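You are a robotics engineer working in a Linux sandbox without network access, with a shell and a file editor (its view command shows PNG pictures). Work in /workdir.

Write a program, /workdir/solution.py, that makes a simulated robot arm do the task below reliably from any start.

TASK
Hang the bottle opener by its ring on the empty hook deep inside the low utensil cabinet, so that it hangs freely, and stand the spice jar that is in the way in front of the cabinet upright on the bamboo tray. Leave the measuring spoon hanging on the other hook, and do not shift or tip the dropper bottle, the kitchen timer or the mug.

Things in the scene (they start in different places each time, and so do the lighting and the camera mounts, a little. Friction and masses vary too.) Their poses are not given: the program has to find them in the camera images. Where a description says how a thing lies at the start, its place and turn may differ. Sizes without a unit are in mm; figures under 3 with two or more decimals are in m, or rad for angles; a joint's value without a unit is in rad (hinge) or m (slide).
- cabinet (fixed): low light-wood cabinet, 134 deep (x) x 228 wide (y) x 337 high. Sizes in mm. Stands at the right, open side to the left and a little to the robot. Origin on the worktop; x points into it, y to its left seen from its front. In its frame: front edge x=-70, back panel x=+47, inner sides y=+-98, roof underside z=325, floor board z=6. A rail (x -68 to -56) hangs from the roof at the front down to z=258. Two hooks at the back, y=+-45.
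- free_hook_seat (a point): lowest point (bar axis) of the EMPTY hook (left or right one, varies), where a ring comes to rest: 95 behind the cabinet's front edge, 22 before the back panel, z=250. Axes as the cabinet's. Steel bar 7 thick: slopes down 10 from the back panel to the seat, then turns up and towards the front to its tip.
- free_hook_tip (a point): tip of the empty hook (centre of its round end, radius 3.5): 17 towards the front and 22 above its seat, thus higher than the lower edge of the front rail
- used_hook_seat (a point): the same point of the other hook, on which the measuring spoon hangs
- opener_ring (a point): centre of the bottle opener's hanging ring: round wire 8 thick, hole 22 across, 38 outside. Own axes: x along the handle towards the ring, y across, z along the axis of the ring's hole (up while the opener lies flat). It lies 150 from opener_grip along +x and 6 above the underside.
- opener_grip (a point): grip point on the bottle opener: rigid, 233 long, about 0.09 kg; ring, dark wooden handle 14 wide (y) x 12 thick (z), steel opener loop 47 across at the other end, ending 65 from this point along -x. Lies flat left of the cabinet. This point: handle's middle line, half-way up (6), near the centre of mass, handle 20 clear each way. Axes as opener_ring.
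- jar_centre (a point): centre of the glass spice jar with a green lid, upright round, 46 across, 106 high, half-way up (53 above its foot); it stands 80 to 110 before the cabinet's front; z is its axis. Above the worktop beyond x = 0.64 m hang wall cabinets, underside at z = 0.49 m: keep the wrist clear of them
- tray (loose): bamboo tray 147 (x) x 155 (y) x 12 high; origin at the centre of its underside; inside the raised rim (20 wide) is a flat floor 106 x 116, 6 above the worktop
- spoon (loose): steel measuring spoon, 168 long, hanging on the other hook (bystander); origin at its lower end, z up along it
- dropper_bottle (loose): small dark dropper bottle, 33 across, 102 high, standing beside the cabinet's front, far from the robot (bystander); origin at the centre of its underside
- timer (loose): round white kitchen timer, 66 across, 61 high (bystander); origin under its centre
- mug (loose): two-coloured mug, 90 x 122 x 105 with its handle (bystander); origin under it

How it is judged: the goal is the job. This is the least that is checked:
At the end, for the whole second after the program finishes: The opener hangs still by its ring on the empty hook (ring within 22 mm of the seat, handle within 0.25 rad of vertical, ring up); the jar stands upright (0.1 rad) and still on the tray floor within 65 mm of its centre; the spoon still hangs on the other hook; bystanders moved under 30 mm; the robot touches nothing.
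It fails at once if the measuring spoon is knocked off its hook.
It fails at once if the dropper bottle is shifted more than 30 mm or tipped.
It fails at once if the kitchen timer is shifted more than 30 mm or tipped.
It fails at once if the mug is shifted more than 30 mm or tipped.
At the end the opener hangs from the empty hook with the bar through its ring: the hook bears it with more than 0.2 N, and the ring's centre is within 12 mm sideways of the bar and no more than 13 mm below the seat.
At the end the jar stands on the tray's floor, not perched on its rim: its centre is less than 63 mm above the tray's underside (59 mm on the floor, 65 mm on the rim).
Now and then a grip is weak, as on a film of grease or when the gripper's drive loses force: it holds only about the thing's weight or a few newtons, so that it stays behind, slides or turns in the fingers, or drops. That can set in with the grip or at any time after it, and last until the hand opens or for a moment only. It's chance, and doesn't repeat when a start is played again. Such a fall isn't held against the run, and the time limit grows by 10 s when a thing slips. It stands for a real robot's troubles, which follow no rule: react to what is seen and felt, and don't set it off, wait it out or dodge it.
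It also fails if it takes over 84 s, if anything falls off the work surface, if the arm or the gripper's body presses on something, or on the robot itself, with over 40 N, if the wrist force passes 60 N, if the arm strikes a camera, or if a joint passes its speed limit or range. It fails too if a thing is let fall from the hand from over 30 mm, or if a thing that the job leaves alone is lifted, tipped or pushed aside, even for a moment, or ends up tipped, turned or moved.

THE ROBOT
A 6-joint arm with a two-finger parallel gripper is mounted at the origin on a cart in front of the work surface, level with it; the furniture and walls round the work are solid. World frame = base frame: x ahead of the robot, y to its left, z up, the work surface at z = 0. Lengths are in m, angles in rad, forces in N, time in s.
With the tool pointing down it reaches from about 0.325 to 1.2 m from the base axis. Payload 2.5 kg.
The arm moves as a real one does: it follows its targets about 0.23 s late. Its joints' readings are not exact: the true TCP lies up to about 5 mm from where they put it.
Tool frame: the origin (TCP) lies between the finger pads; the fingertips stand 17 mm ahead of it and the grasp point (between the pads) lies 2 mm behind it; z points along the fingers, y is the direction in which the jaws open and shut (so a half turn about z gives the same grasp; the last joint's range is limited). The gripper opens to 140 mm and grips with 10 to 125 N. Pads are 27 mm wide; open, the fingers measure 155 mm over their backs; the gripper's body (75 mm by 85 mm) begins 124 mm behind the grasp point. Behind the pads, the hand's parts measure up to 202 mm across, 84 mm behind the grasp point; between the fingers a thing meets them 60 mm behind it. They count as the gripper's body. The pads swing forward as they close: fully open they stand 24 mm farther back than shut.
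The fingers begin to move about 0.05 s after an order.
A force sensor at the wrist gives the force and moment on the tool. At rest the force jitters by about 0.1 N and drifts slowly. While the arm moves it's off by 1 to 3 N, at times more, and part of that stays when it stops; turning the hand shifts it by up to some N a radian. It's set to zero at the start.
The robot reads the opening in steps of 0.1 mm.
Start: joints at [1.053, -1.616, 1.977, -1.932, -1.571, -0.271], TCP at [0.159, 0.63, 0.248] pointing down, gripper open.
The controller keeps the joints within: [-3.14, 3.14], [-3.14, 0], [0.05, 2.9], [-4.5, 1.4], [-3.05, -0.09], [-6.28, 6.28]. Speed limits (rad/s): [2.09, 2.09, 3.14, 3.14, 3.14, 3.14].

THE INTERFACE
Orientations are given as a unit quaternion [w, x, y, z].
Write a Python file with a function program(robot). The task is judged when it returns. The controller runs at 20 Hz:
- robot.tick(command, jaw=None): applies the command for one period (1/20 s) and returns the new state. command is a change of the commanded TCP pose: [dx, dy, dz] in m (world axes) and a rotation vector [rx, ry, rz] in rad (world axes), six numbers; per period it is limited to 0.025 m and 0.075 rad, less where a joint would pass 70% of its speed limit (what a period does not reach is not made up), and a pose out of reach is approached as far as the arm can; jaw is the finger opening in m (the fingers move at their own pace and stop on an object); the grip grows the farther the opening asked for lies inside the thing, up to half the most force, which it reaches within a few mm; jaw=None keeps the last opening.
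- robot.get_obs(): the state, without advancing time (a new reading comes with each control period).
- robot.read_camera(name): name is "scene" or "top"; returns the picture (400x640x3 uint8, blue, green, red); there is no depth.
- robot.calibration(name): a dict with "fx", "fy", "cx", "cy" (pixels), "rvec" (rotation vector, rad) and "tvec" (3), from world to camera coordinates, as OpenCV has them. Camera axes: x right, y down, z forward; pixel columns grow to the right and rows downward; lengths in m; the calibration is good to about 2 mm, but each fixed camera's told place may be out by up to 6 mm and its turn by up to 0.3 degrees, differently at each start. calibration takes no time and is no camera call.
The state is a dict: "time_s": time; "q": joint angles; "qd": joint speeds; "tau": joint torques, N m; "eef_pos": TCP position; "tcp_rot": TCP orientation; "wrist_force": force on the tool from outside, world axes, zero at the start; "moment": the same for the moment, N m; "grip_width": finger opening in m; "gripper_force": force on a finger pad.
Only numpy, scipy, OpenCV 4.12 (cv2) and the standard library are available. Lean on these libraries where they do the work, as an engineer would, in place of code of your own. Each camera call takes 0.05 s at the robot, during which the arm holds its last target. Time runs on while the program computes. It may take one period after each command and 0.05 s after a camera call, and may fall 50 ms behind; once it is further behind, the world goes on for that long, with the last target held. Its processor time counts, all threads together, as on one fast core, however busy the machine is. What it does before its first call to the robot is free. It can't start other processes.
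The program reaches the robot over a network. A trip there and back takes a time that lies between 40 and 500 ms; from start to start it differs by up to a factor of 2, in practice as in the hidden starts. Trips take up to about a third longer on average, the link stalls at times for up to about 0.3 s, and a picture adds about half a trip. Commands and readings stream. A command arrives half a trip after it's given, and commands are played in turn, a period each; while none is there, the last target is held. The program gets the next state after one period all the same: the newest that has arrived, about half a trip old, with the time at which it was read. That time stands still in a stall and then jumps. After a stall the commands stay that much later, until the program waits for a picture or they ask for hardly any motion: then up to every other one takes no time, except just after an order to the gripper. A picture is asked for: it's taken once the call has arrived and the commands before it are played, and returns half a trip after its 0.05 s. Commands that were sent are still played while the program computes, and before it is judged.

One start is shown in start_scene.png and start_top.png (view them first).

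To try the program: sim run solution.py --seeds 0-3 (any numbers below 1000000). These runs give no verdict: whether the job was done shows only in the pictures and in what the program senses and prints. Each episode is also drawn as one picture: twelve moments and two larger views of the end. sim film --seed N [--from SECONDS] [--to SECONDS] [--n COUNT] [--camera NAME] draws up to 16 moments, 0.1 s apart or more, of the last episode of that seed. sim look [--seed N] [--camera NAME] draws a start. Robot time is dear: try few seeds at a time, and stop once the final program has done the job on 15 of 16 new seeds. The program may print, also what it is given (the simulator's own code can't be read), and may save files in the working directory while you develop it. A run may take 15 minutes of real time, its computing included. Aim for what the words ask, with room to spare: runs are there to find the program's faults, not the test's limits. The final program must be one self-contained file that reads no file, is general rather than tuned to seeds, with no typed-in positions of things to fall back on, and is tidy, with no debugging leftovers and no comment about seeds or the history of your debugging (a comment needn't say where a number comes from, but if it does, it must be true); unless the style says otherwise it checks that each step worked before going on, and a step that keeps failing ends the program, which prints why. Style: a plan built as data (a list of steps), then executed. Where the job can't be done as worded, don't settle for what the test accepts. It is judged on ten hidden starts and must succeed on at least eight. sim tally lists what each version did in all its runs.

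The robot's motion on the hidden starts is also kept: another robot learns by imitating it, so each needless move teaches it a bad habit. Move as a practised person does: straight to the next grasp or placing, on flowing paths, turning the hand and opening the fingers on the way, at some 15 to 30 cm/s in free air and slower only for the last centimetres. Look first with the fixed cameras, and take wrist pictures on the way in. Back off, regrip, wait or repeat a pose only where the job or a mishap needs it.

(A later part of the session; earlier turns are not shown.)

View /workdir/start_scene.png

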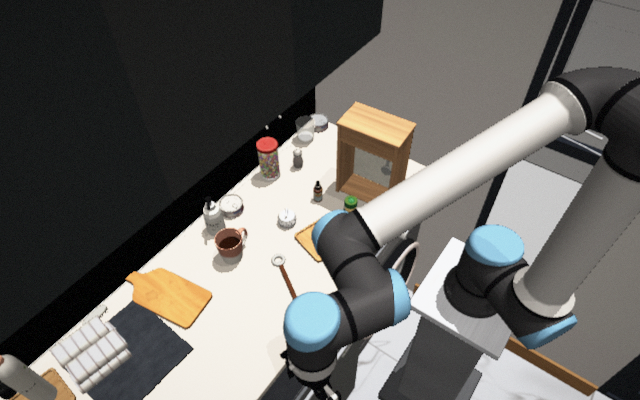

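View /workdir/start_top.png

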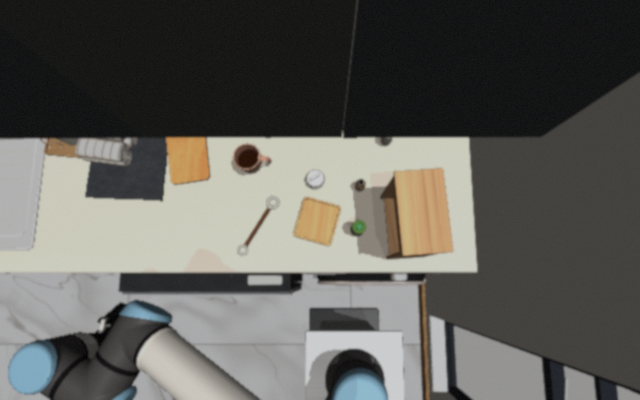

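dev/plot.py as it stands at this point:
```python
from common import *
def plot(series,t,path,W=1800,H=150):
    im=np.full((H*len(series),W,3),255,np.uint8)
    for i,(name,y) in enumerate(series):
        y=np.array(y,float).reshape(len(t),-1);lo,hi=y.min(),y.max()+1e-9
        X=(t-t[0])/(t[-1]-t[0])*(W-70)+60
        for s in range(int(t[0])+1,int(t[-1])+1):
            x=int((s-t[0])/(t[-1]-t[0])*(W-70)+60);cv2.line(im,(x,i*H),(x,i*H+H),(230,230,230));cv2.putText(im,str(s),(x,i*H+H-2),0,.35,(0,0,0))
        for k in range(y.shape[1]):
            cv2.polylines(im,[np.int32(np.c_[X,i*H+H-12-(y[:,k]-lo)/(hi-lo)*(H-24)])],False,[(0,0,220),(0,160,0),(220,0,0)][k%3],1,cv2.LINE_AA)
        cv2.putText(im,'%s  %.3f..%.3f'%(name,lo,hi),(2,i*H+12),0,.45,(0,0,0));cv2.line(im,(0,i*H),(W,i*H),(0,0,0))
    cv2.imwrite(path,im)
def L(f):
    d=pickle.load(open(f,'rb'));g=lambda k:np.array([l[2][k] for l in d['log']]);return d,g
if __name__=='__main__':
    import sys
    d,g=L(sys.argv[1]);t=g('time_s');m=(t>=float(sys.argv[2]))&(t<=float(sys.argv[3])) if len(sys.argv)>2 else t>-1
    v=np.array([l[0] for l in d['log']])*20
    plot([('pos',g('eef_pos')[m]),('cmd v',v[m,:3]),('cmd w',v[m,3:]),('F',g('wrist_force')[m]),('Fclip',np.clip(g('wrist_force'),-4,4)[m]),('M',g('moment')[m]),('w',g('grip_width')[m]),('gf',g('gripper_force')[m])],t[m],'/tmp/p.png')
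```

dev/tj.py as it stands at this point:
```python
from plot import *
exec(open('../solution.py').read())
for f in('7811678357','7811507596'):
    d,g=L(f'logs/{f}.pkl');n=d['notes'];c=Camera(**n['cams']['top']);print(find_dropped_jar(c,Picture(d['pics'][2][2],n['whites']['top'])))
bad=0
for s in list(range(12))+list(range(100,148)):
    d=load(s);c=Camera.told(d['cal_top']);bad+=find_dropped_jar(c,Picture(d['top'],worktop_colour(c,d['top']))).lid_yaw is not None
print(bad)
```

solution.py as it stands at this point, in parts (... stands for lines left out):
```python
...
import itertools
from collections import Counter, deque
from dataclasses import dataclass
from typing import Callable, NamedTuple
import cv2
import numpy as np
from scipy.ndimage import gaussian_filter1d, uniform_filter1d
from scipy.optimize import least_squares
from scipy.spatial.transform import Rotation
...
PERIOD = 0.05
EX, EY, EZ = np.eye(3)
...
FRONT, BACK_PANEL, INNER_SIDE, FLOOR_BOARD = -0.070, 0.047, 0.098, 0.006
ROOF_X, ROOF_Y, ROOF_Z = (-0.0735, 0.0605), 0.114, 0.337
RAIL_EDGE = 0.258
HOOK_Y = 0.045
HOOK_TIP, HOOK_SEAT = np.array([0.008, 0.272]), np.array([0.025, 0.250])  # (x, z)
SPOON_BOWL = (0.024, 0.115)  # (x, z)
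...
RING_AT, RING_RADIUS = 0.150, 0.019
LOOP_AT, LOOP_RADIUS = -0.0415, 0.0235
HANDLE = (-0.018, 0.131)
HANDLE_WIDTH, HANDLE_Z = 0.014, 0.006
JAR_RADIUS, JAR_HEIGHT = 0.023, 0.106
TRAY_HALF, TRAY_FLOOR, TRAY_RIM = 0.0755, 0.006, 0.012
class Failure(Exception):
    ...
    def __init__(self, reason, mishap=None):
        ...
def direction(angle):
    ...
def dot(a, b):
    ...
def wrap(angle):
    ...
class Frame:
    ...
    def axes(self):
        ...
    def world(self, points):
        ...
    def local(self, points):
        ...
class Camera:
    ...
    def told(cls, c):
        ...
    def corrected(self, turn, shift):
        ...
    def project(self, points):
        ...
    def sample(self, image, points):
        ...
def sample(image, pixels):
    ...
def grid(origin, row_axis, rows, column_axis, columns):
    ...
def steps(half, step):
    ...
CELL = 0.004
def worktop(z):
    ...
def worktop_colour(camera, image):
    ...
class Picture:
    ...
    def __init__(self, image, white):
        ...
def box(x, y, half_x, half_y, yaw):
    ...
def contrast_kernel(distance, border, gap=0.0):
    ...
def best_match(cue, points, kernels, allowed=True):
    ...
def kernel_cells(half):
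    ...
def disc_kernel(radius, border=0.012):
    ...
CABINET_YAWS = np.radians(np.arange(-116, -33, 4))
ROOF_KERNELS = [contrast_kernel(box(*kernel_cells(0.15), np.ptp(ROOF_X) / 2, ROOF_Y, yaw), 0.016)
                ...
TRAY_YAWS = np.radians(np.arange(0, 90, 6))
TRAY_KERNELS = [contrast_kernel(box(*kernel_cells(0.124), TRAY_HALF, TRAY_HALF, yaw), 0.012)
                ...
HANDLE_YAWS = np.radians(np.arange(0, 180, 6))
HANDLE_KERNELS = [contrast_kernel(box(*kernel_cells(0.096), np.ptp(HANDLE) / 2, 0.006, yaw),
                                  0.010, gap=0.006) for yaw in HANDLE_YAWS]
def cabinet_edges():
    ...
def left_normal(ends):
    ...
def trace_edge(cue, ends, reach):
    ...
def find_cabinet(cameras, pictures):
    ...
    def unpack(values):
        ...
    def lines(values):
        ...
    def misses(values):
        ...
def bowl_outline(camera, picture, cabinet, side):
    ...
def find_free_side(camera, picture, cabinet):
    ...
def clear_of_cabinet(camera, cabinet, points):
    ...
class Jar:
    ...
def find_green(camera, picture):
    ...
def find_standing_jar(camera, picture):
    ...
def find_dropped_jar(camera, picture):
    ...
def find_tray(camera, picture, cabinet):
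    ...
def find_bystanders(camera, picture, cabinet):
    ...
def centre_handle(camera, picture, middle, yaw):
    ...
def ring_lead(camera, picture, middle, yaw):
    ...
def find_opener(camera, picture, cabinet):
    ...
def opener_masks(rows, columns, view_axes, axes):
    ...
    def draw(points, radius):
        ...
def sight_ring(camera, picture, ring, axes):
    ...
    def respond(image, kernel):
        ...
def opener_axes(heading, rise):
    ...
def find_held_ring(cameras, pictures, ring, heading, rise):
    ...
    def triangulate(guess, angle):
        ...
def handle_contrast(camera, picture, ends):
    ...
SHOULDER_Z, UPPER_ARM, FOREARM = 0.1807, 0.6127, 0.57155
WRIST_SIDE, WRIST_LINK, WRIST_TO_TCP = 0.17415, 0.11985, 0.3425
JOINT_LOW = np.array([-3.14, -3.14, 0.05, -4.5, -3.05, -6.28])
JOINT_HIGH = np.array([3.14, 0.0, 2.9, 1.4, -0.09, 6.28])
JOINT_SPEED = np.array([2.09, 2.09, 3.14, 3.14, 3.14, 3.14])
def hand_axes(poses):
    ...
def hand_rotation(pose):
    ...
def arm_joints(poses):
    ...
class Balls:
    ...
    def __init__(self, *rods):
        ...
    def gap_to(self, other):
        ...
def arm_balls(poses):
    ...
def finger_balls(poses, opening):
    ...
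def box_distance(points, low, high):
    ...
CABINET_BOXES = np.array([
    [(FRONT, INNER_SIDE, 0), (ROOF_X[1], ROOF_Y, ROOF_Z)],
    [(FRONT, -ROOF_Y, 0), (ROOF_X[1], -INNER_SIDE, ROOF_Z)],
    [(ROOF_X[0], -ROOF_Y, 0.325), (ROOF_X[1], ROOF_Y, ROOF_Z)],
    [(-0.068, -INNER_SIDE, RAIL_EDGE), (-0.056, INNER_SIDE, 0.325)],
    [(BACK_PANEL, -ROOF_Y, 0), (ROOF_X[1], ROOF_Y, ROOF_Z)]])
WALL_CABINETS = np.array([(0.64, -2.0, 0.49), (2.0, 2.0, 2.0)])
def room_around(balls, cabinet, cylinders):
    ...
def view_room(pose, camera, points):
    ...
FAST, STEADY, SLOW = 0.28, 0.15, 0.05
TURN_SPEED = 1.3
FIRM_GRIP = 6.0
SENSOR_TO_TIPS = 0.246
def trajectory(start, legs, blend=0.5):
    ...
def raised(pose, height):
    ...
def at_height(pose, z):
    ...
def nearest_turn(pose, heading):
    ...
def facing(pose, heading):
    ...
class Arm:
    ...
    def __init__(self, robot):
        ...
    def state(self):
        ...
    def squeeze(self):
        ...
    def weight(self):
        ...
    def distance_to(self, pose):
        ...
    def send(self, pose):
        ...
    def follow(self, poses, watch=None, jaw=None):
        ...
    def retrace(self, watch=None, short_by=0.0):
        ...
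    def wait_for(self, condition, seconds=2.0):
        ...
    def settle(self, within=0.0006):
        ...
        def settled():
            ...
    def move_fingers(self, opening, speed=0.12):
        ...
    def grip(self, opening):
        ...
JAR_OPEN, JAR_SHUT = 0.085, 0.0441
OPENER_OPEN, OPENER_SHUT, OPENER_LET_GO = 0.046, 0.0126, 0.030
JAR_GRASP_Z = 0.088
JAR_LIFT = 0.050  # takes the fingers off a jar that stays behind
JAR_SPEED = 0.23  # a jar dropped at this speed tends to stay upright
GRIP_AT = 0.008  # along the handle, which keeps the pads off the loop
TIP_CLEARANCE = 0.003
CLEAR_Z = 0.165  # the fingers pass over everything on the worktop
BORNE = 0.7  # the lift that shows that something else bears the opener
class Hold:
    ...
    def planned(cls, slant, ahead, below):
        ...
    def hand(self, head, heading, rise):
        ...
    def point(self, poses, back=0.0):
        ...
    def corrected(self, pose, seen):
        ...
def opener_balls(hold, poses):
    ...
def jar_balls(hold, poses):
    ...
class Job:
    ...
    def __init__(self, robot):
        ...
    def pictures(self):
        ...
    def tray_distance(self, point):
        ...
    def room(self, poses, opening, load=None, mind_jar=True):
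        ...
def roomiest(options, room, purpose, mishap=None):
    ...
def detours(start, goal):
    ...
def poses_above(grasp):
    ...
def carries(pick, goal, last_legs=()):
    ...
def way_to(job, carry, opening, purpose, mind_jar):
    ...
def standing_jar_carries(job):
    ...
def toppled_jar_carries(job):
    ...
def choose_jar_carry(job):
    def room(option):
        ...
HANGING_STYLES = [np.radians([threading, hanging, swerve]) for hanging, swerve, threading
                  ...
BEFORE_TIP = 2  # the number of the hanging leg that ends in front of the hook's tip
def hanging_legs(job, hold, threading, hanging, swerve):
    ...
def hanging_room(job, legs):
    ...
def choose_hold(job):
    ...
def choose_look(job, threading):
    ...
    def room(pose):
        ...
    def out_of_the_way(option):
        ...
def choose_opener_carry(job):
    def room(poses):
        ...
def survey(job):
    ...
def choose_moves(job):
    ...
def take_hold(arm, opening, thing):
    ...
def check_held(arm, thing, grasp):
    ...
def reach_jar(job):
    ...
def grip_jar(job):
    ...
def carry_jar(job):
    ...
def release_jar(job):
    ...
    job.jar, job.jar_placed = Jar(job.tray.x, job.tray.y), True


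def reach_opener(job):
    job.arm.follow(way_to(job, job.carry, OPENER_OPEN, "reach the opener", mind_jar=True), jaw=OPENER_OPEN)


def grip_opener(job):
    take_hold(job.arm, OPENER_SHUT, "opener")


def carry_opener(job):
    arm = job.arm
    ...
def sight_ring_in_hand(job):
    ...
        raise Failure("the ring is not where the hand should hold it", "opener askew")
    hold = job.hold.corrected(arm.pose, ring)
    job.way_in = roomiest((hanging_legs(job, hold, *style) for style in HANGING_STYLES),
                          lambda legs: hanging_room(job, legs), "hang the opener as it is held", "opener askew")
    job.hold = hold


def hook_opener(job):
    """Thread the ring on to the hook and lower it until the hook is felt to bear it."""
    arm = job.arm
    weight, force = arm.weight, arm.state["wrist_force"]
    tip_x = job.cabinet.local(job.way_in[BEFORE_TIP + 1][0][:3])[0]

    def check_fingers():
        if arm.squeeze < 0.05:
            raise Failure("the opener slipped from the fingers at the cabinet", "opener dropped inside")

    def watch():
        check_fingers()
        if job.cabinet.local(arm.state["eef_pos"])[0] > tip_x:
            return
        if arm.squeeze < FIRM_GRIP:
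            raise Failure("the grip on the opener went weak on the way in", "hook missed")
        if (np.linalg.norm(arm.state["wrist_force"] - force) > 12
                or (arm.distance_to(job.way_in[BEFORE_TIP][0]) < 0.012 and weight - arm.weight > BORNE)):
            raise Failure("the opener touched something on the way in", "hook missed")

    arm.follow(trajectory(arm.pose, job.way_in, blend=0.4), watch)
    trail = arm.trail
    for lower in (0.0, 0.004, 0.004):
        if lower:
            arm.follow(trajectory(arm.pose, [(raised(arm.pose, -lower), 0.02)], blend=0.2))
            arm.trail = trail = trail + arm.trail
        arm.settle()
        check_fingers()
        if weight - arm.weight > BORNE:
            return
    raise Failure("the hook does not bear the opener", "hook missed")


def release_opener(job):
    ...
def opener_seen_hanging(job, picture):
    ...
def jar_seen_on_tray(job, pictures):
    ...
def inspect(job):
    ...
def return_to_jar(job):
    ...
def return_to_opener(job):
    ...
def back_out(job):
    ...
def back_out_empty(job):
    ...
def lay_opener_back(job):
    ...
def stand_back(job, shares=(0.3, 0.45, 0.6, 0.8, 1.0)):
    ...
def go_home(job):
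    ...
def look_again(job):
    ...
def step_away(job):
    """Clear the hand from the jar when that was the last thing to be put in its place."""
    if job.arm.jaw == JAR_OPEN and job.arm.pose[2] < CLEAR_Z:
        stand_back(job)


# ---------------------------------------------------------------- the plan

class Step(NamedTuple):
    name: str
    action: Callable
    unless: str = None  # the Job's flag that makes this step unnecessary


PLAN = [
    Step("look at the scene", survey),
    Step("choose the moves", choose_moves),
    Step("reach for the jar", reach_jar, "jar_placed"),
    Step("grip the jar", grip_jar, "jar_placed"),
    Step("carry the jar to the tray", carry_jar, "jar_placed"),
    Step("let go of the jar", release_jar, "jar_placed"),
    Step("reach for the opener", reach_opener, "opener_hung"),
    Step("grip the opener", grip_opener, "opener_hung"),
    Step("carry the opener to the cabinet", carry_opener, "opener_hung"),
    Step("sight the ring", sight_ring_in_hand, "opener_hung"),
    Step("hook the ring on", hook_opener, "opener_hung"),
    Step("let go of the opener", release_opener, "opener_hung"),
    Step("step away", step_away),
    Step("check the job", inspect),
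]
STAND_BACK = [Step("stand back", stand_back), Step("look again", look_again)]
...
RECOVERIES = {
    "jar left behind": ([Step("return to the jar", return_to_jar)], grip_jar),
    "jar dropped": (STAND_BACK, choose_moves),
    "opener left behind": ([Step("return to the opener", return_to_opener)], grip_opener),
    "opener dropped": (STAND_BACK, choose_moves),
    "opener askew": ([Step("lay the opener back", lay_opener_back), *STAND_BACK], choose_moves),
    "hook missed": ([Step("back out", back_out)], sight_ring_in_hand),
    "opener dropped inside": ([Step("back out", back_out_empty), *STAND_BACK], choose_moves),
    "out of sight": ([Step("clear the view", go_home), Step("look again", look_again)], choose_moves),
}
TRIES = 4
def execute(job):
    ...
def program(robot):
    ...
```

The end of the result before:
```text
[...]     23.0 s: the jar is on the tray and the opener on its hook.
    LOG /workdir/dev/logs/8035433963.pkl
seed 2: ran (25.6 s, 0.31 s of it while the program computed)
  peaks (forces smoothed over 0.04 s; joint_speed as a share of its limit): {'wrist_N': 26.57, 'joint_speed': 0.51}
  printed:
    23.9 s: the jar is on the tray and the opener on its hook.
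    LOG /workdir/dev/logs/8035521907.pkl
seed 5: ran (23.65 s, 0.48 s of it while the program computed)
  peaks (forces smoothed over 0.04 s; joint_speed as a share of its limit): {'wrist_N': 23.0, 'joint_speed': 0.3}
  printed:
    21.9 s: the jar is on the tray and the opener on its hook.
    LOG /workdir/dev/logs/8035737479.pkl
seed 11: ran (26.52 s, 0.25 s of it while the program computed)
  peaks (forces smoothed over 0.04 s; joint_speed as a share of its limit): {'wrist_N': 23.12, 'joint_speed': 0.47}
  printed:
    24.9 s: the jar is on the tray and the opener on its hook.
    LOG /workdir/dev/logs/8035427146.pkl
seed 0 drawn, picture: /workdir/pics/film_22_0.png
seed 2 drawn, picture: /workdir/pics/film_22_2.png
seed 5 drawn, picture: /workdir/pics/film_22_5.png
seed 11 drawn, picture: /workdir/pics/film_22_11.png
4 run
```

```bash
cd /workdir/dev; cat > rep.py <<'E'
from plot import *
import sys,glob,re
exec(open('../solution.py').read())
txt=open(sys.argv[1]).read()
runs=re.findall(r'seed (\d+): ran.*?LOG (\S+)',txt,re.S);tiles=[]
for seed,f in runs:
    d,g=L(f);S=d['notes']['steps'];by={s['name']:s for s in S};row=[]
    if 'hook_opener' in by:
        k=max(i for i,s in enumerate(S) if s['name']=='hook_opener');s=S[k-1];a,b=s['tick'],S[k]['tick'];h=Hold(**s['hold']);h0=Hold(**S[k-2]['hold']);cab=Frame(**s['cab'])
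        R=Rotation.from_quat(g('tcp_rot'),scalar_first=True).as_matrix();z=R[:,:,2];sg=np.sign(R[a-1,:,0]@hand_axes(s['pose'])[0])
        ring=cab.local(g('eef_pos')+h.error+R@(h.head*[sg,sg,1]))*1e3
        ax=np.cross(EZ,z);w=dot(g('moment'),ax)/np.maximum(dot(ax,ax),1e-6)/.246;lift=np.median(w[a-3:a])-w
        M=g('moment')-np.median(w[a-3:a])*.246*ax;side=(M[:,2]-M[a-1,2])/.2
        i=np.arange(a,b);thr=i[(ring[i,0]>2)&(ring[i,2]>250.5)];pre=i[(ring[i,0]<2)];seat=i[(ring[i,0]>20)&(ring[i,2]<250.5)];on=seat[lift[seat]>.35]
        cams={n:Camera(**c) for n,c in s['cams'].items()};pics={p[0]:Picture(p[2],s['whites'][p[0]]) for p in d['pics'][s['npic']-2:s['npic']]};seen=h.point(s['pose']);oa=opener_axes(s['pose'][3],s['pose'][4]+h.slant)
        sr=[sight_ring(cams[n],pics[n],seen,oa) for n in cams]
        print(seed,'side%2d sl%d'%(s['side'],np.degrees(h.slant)),'off(al,lat,n)',(oa@(seen-h0.point(s['pose']))*1e3).round(1),'sc %.2f %.2f lat %.1f'%(sr[0][0],sr[1][0],sr[0][2][1]@(sr[0][1]-seen)*1e3),'| pre %.1f thr lift %.1f..%.1f side %.1f..%.1f'%(abs(lift[pre]).max(),lift[thr].min(),lift[thr].max(),side[thr].min(),side[thr].max()) if len(thr) else '','| seat z %.1f lift %.1f side %.1f'%(ring[on[0],2] if len(on) else 0,lift[b-1],side[b-1]),'| Fz jar %.0f op %.0f'%tuple(g('wrist_force')[max(by[x]['tick']-12,0):by[x]['tick'],2].max() for x in('carry_jar','grip_opener')),end=' ')
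        for n in cams:
            va=sr[list(cams).index(n)][2];im=cams[n].sample(np.uint8(np.clip(pics[n].colour*200,0,255)),grid(seen,-va[0],steps(.05,.0005),va[1],steps(.03,.0005)));cv2.drawMarker(im,(60,100),(0,0,255),0,9);row.append(im)
    else: row=[np.zeros((201,121,3),np.uint8)]*2;print(seed,end=' ')
    s=S[-1];cab=Frame(**s['cab']);cams={n:Camera(**c) for n,c in s['cams'].items()};P={p[0]:p[2] for p in d['pics']}
    class J: pass
    j=J();j.cameras=cams;j.cabinet=cab;j.side=s['side'];j.arm=J();j.arm.pose=s['pose'];j.jar=Jar(**s['jar']);pics={n:Picture(P[n],s['whites'][n]) for n in P}
    print('| end',opener_seen_hanging(j,pics['scene']),'%.2f'%handle_contrast(cams['scene'],pics['scene'],cab.world([[.025,s['side']*.045,z] for z in(.085,.125)])),jar_seen_on_tray(j,pics))
    row.append(cams['scene'].sample(P['scene'],cab.world(grid(np.array([.027,0,.09]),-EZ,steps(.1,.001),-EY,steps(.11,.001)))));cv2.putText(row[-1],seed,(5,20),0,.6,(0,255,255),2)
    row.append(cams['top'].sample(P['top'],grid(np.array([s['tray']['x'],s['tray']['y'],.05]),-EX,steps(.1,.001),-EY,steps(.1,.001))))
    tiles.append(np.hstack(row))
while len(tiles)%3:tiles.append(tiles[0]*0)
cv2.imwrite('/tmp/r.png',np.vstack([np.hstack(tiles[i:i+3]) for i in range(0,len(tiles),3)]))
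E
cat > /tmp/run.txt <<'E'
seed 0: ran LOG /workdir/dev/logs/8035433963.pkl
seed 2: ran LOG /workdir/dev/logs/8035521907.pkl
seed 5: ran LOG /workdir/dev/logs/8035737479.pkl
seed 11: ran LOG /workdir/dev/logs/8035427146.pkl
E
python3 rep.py /tmp/run.txt; python3 plot.py logs/8035737479.pkl
```

View /tmp/r.png

View /tmp/p.png

```text
0 side-1 sl28 off(al,lat,n) [ 6.7  0.3 -6.8] sc 0.82 0.83 lat -0.4 | pre 0.5 thr lift 0.0..36.8 side -0.5..0.2 | seat z 250.0 lift 28.3 side -0.0 | Fz jar 14 op 6 | end True 0.10 True
2 side-1 sl28 off(al,lat,n) [-8.2 -3.2 -5.1] sc 0.74 0.77 lat -0.6 | pre 0.5 thr lift -0.0..0.3 side 0.0..0.1 | seat z 249.0 lift 42.4 side -0.4 | Fz jar 3 op 5 | end True 0.18 True
5 side 1 sl18 off(al,lat,n) [ 8.1 -1.1 -3.6] sc 0.66 0.55 lat -1.4 | pre 0.7 thr lift -0.0..1.3 side -0.3..0.0 | seat z 250.3 lift 35.3 side -0.9 | Fz jar -0 op 6 | end True 0.10 None
11 side 1 sl28 off(al,lat,n) [ 4.2  0.5 -5.5] sc 0.91 0.79 lat 0.6 | pre 0.6 thr lift 0.0..25.5 side -0.2..0.0 | seat z 250.5 lift 32.7 side -0.0 | Fz jar 15 op 4 | end True 0.17 True
```

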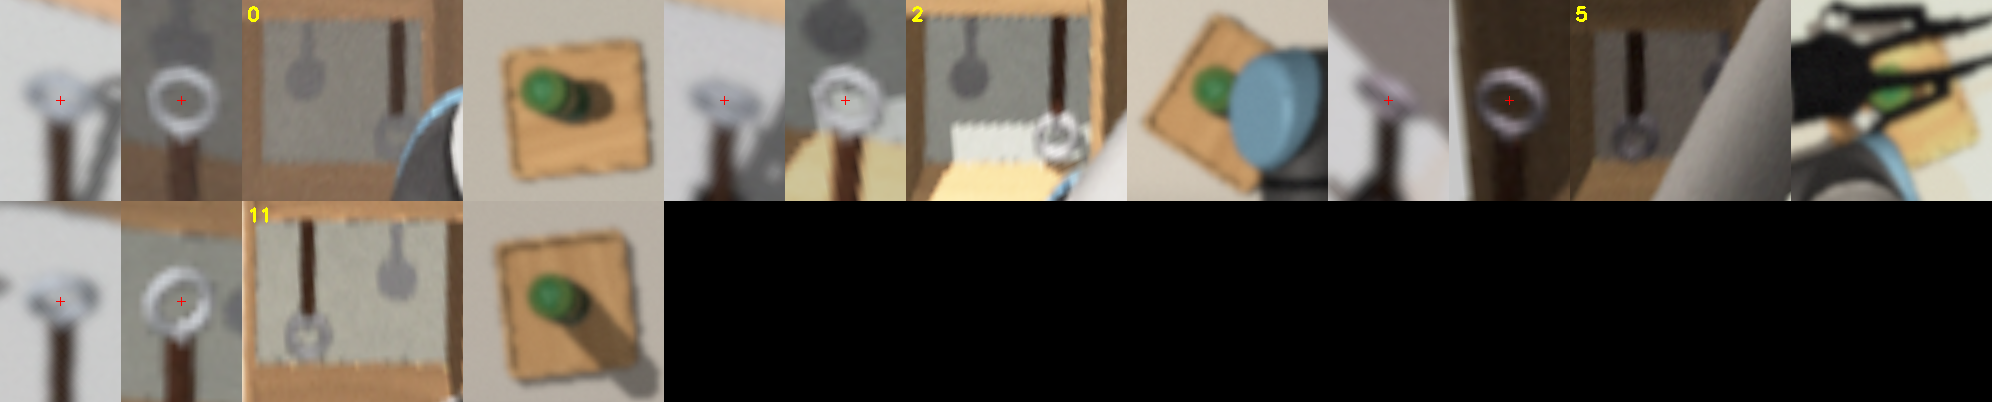

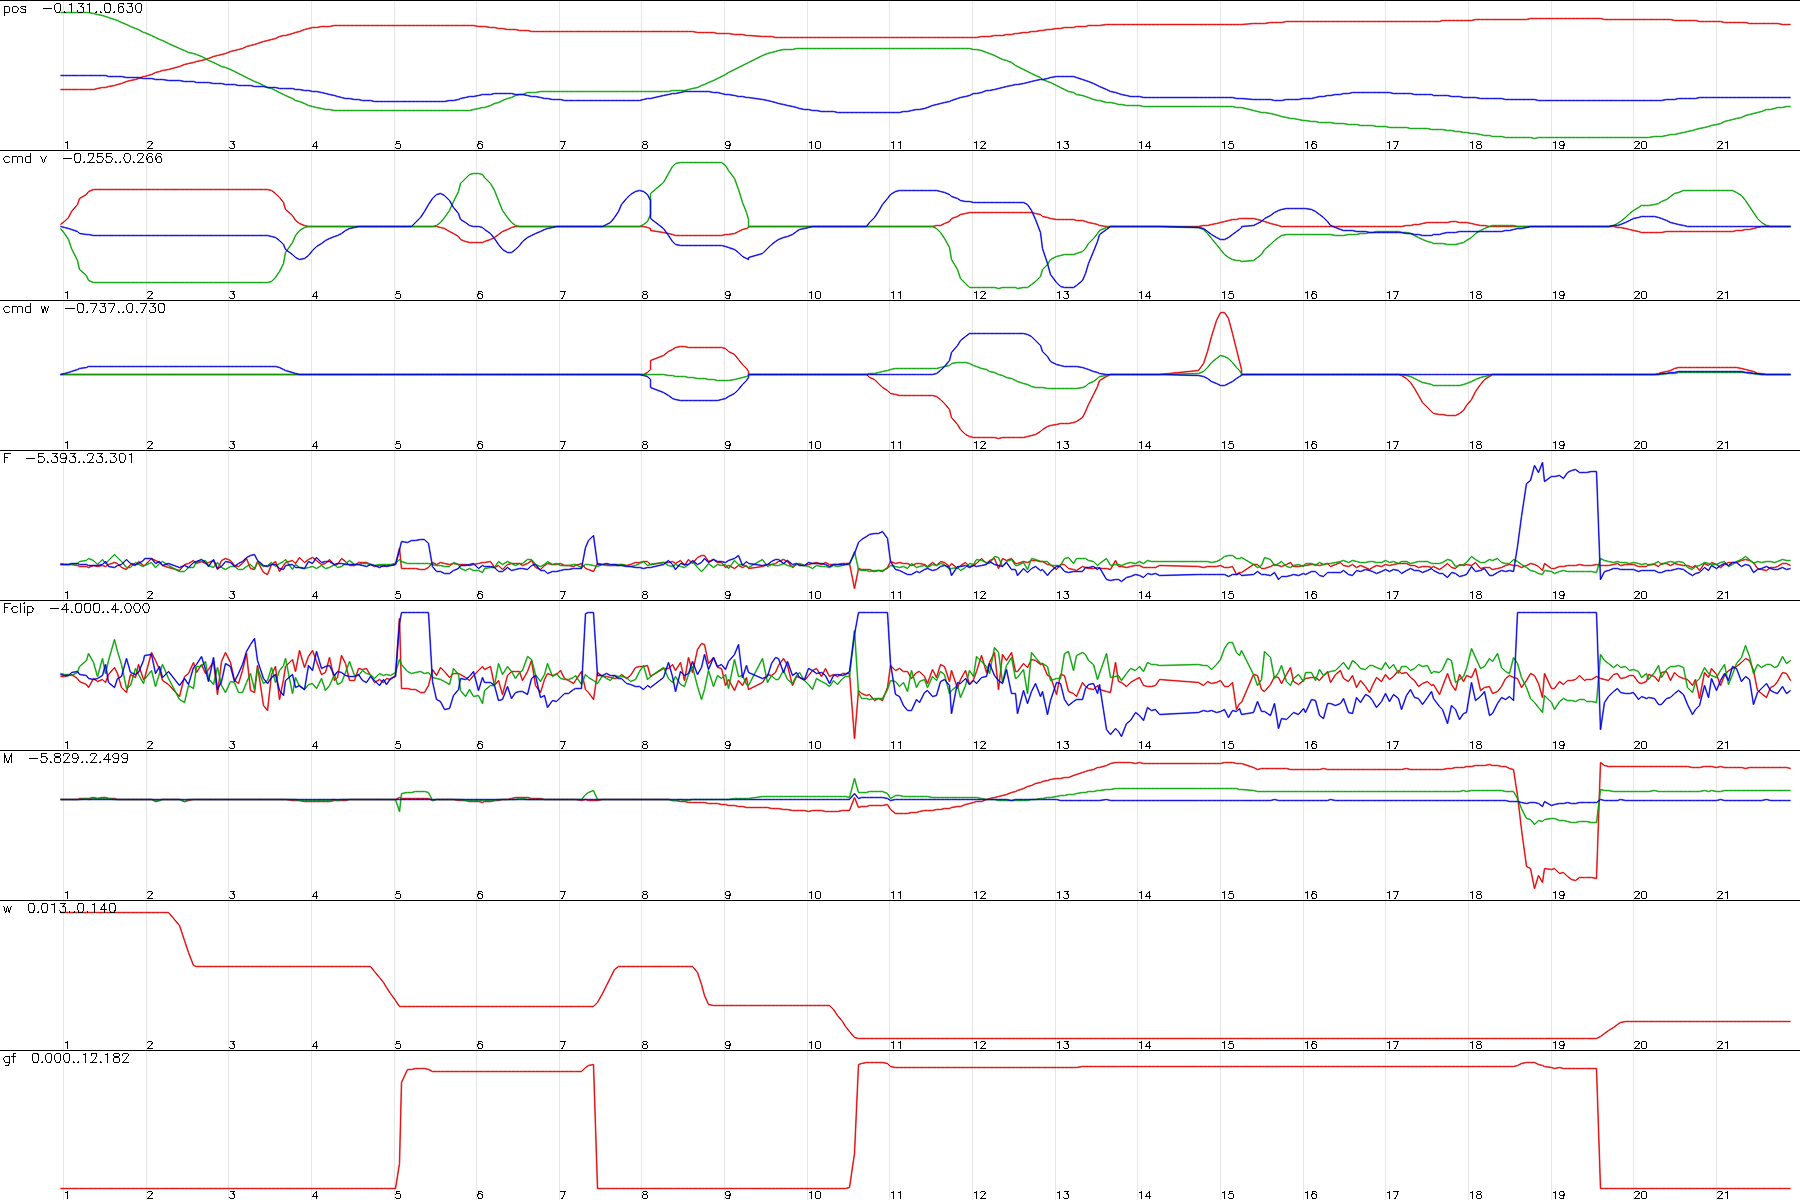

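```bash
cd /workdir/dev; cat > tr.py <<'E'
from plot import *
import sys
exec(open('../solution.py').read())
for f in sys.argv[1:]:
    d,g=L(f);S=d['notes']['steps'];k=max(i for i,s in enumerate(S) if s['name']=='hook_opener');s=S[k-1];a,b=s['tick'],S[k]['tick'];h=Hold(**s['hold']);cab=Frame(**s['cab'])
    R=Rotation.from_quat(g('tcp_rot'),scalar_first=True).as_matrix();z=R[:,:,2];sg=np.sign(R[a-1,:,0]@hand_axes(s['pose'])[0])
    ring=cab.local(g('eef_pos')+h.error+R@(h.head*[sg,sg,1]))*1e3;ax=np.cross(EZ,z);w=dot(g('moment'),ax)/np.maximum(dot(ax,ax),1e-6)/.246;lift=np.median(w[a-3:a])-w
    F=g('wrist_force')@cab.axes.T;F-=np.median(F[a+20:a+40],0);rise=np.degrees(np.arccos(-z[:,2])+h.slant)
    print(f,'err',(cab.axes@h.error*1e3).round(1),'head',h.head.round(4),'look rise',rise[a].round())
    for i in range(a,b+10):
        if ring[i,0]>14 and i%2==0:print('  ',ring[i].round(1),rise[i].round(),F[i].round(1),lift[i].round(1),g('gripper_force')[i].round(1))
E
python3 tr.py logs/8035433963.pkl logs/8035521907.pkl
```

```text
logs/8035433963.pkl err [-5.3 -1.1  5.3] head [ 0.1369 -0.     -0.052 ] look rise 72.0
   [ 14.2 -45.  263.2] 65.0 [-0.7  0.   0.7] 0.2 11.2
   [ 16.5 -45.  260.6] 65.0 [-0.4 -0.   0.5] 0.1 11.2
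   [ 18.5 -45.  258.4] 65.0 [-0.4 -0.5  0.3] 0.2 11.2
   [ 20.6 -44.9 256. ] 66.0 [ 0.1 -1.   0. ] 0.3 11.3
   [ 22.1 -44.9 254.6] 67.0 [-0.4  0.4  1.6] 0.7 11.3
   [ 22.9 -44.9 253.9] 68.0 [-0.8  0.6  1.9] 0.8 11.3
   [ 25.  -44.8 252.4] 71.0 [-0.8 -0.5  1.5] 1.1 11.3
   [ 26.  -44.7 251.9] 74.0 [-1.3 -0.2  0.7] 1.2 11.3
   [ 26.8 -44.7 251.7] 77.0 [-0.2 -0.   2. ] 1.6 11.3
   [ 27.6 -44.6 251.7] 79.0 [-2.   0.   1.2] 1.9 11.3
   [ 28.4 -44.5 251.7] 82.0 [-0.6  0.2  3.7] 6.2 11.4
   [ 28.9 -44.4 251.7] 85.0 [ 0.4 -0.9  9. ] 14.3 11.5
   [ 29.1 -44.4 251.5] 87.0 [ 0.6 -1.1 14.9] 23.0 11.7
   [ 29.  -44.4 250.9] 88.0 [-0.4 -0.9 20. ] 29.9 11.8
   [ 28.8 -44.4 250. ] 89.0 [ 1.2 -0.7 23.8] 34.8 11.6
   [ 28.5 -44.5 247.9] 89.0 [-0.1 -0.7 20.9] 30.8 11.1
   [ 28.2 -44.5 246.2] 89.0 [ 0.1 -0.4 19.5] 28.7 10.7
   [ 28.  -44.6 244.8] 89.0 [-0.4 -0.1 19.4] 28.4 10.4
   [ 27.8 -44.6 243.7] 89.0 [ 0.3 -0.8 19.2] 27.8 10.1
   [ 27.8 -44.6 243.3] 89.0 [-0.  -0.3 21.8] 32.4 10.1
   [ 27.7 -44.6 242.9] 89.0 [ 0.  -0.3 19.6] 29.1 10.0
   [ 27.7 -44.6 242.9] 89.0 [ 0.3 -0.1 17.2] 25.0 9.8
   [ 27.7 -44.6 242.7] 89.0 [-0.1 -0.3 19.3] 28.2 9.9
   [ 27.7 -44.6 242.7] 89.0 [-0.  -0.2 19.3] 28.4 9.9
   [ 27.7 -44.6 242.8] 89.0 [-0.1 -0.2 19.4] 28.5 9.9
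   [ 27.5 -45.  241.1] 89.0 [0.1 0.  0.7] 1.3 0.0
   [ 27.5 -45.  241. ] 89.0 [0.4 0.1 0.8] 1.3 0.0
   [ 27.5 -45.  241. ] 89.0 [0.5 0.2 0.7] 1.3 0.0
logs/8035521907.pkl err [-5.7  3.2 -2.9] head [ 0.1303  0.     -0.0485] look rise 79.0
   [ 14.2 -45.  263.1] 70.0 [ 0.1 -0.2 -0.3] 0.1 11.6
   [ 16.7 -45.  260.4] 70.0 [ 0.1 -0.7  0. ] 0.1 11.6
   [ 19.1 -44.9 257.6] 70.0 [ 0.4 -0.4  0.5] 0.1 11.6
   [ 21.  -44.8 255.7] 71.0 [ 0.  -0.   0.5] 0.2 11.6
   [ 23.  -44.7 254.1] 72.0 [-0.7 -1.  -0.2] 0.2 11.6
   [ 24.6 -44.5 253. ] 74.0 [ 0.8 -0.8  0.3] 0.1 11.6
   [ 26.5 -44.2 252.1] 77.0 [-0.1 -0.1 -0.2] 0.1 11.6
   [ 27.7 -44.1 251.5] 79.0 [-0.5  0.5 -0.9] 0.0 11.6
   [ 28.4 -44.2 250.7] 81.0 [ 0.6  0.1 -0.1] -0.0 11.6
   [ 28.6 -44.4 249.8] 82.0 [-0.1 -0.2 -0.4] 0.1 11.6
   [ 28.6 -44.7 248.4] 83.0 [-0.6 -0.6  0.1] 1.0 11.6
   [ 28.3 -44.8 246.8] 84.0 [-0.7 -0.1  4.8] 8.2 11.8
   [ 28.3 -44.8 246.2] 84.0 [ 0.8 -0.3 16.8] 26.6 12.2
   [ 28.3 -44.7 245.4] 84.0 [ 1.4 -1.3 24. ] 37.5 12.3
   [ 28.2 -44.7 244.8] 84.0 [ 2.7 -1.7 26.5] 40.1 12.2
   [ 28.1 -44.6 244.3] 84.0 [ 1.9 -1.3 26.4] 42.0 12.2
   [ 28.1 -44.7 243.9] 84.0 [ 2.1 -1.  27.1] 42.5 12.1
   [ 28.1 -44.6 243.8] 84.0 [ 1.3 -1.1 25.4] 39.8 12.0
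   [ 28.1 -44.6 243.8] 84.0 [ 2.2 -1.  27.1] 42.4 12.1
   [ 28.1 -44.6 243.7] 84.0 [ 2.2 -0.8 27.2] 42.7 12.1
   [ 27.9 -44.6 242.7] 84.0 [-0.2 -0.2  0. ] 1.1 0.0
   [ 27.5 -45.  241.1] 84.0 [-0.2 -0.3  0.9] 1.4 0.0
   [ 27.5 -45.  241. ] 84.0 [-0.  -0.1  1. ] 1.5 0.0
   [ 27.5 -45.  241. ] 84.0 [ 0.2 -0.1  1. ] 1.5 0.0
```

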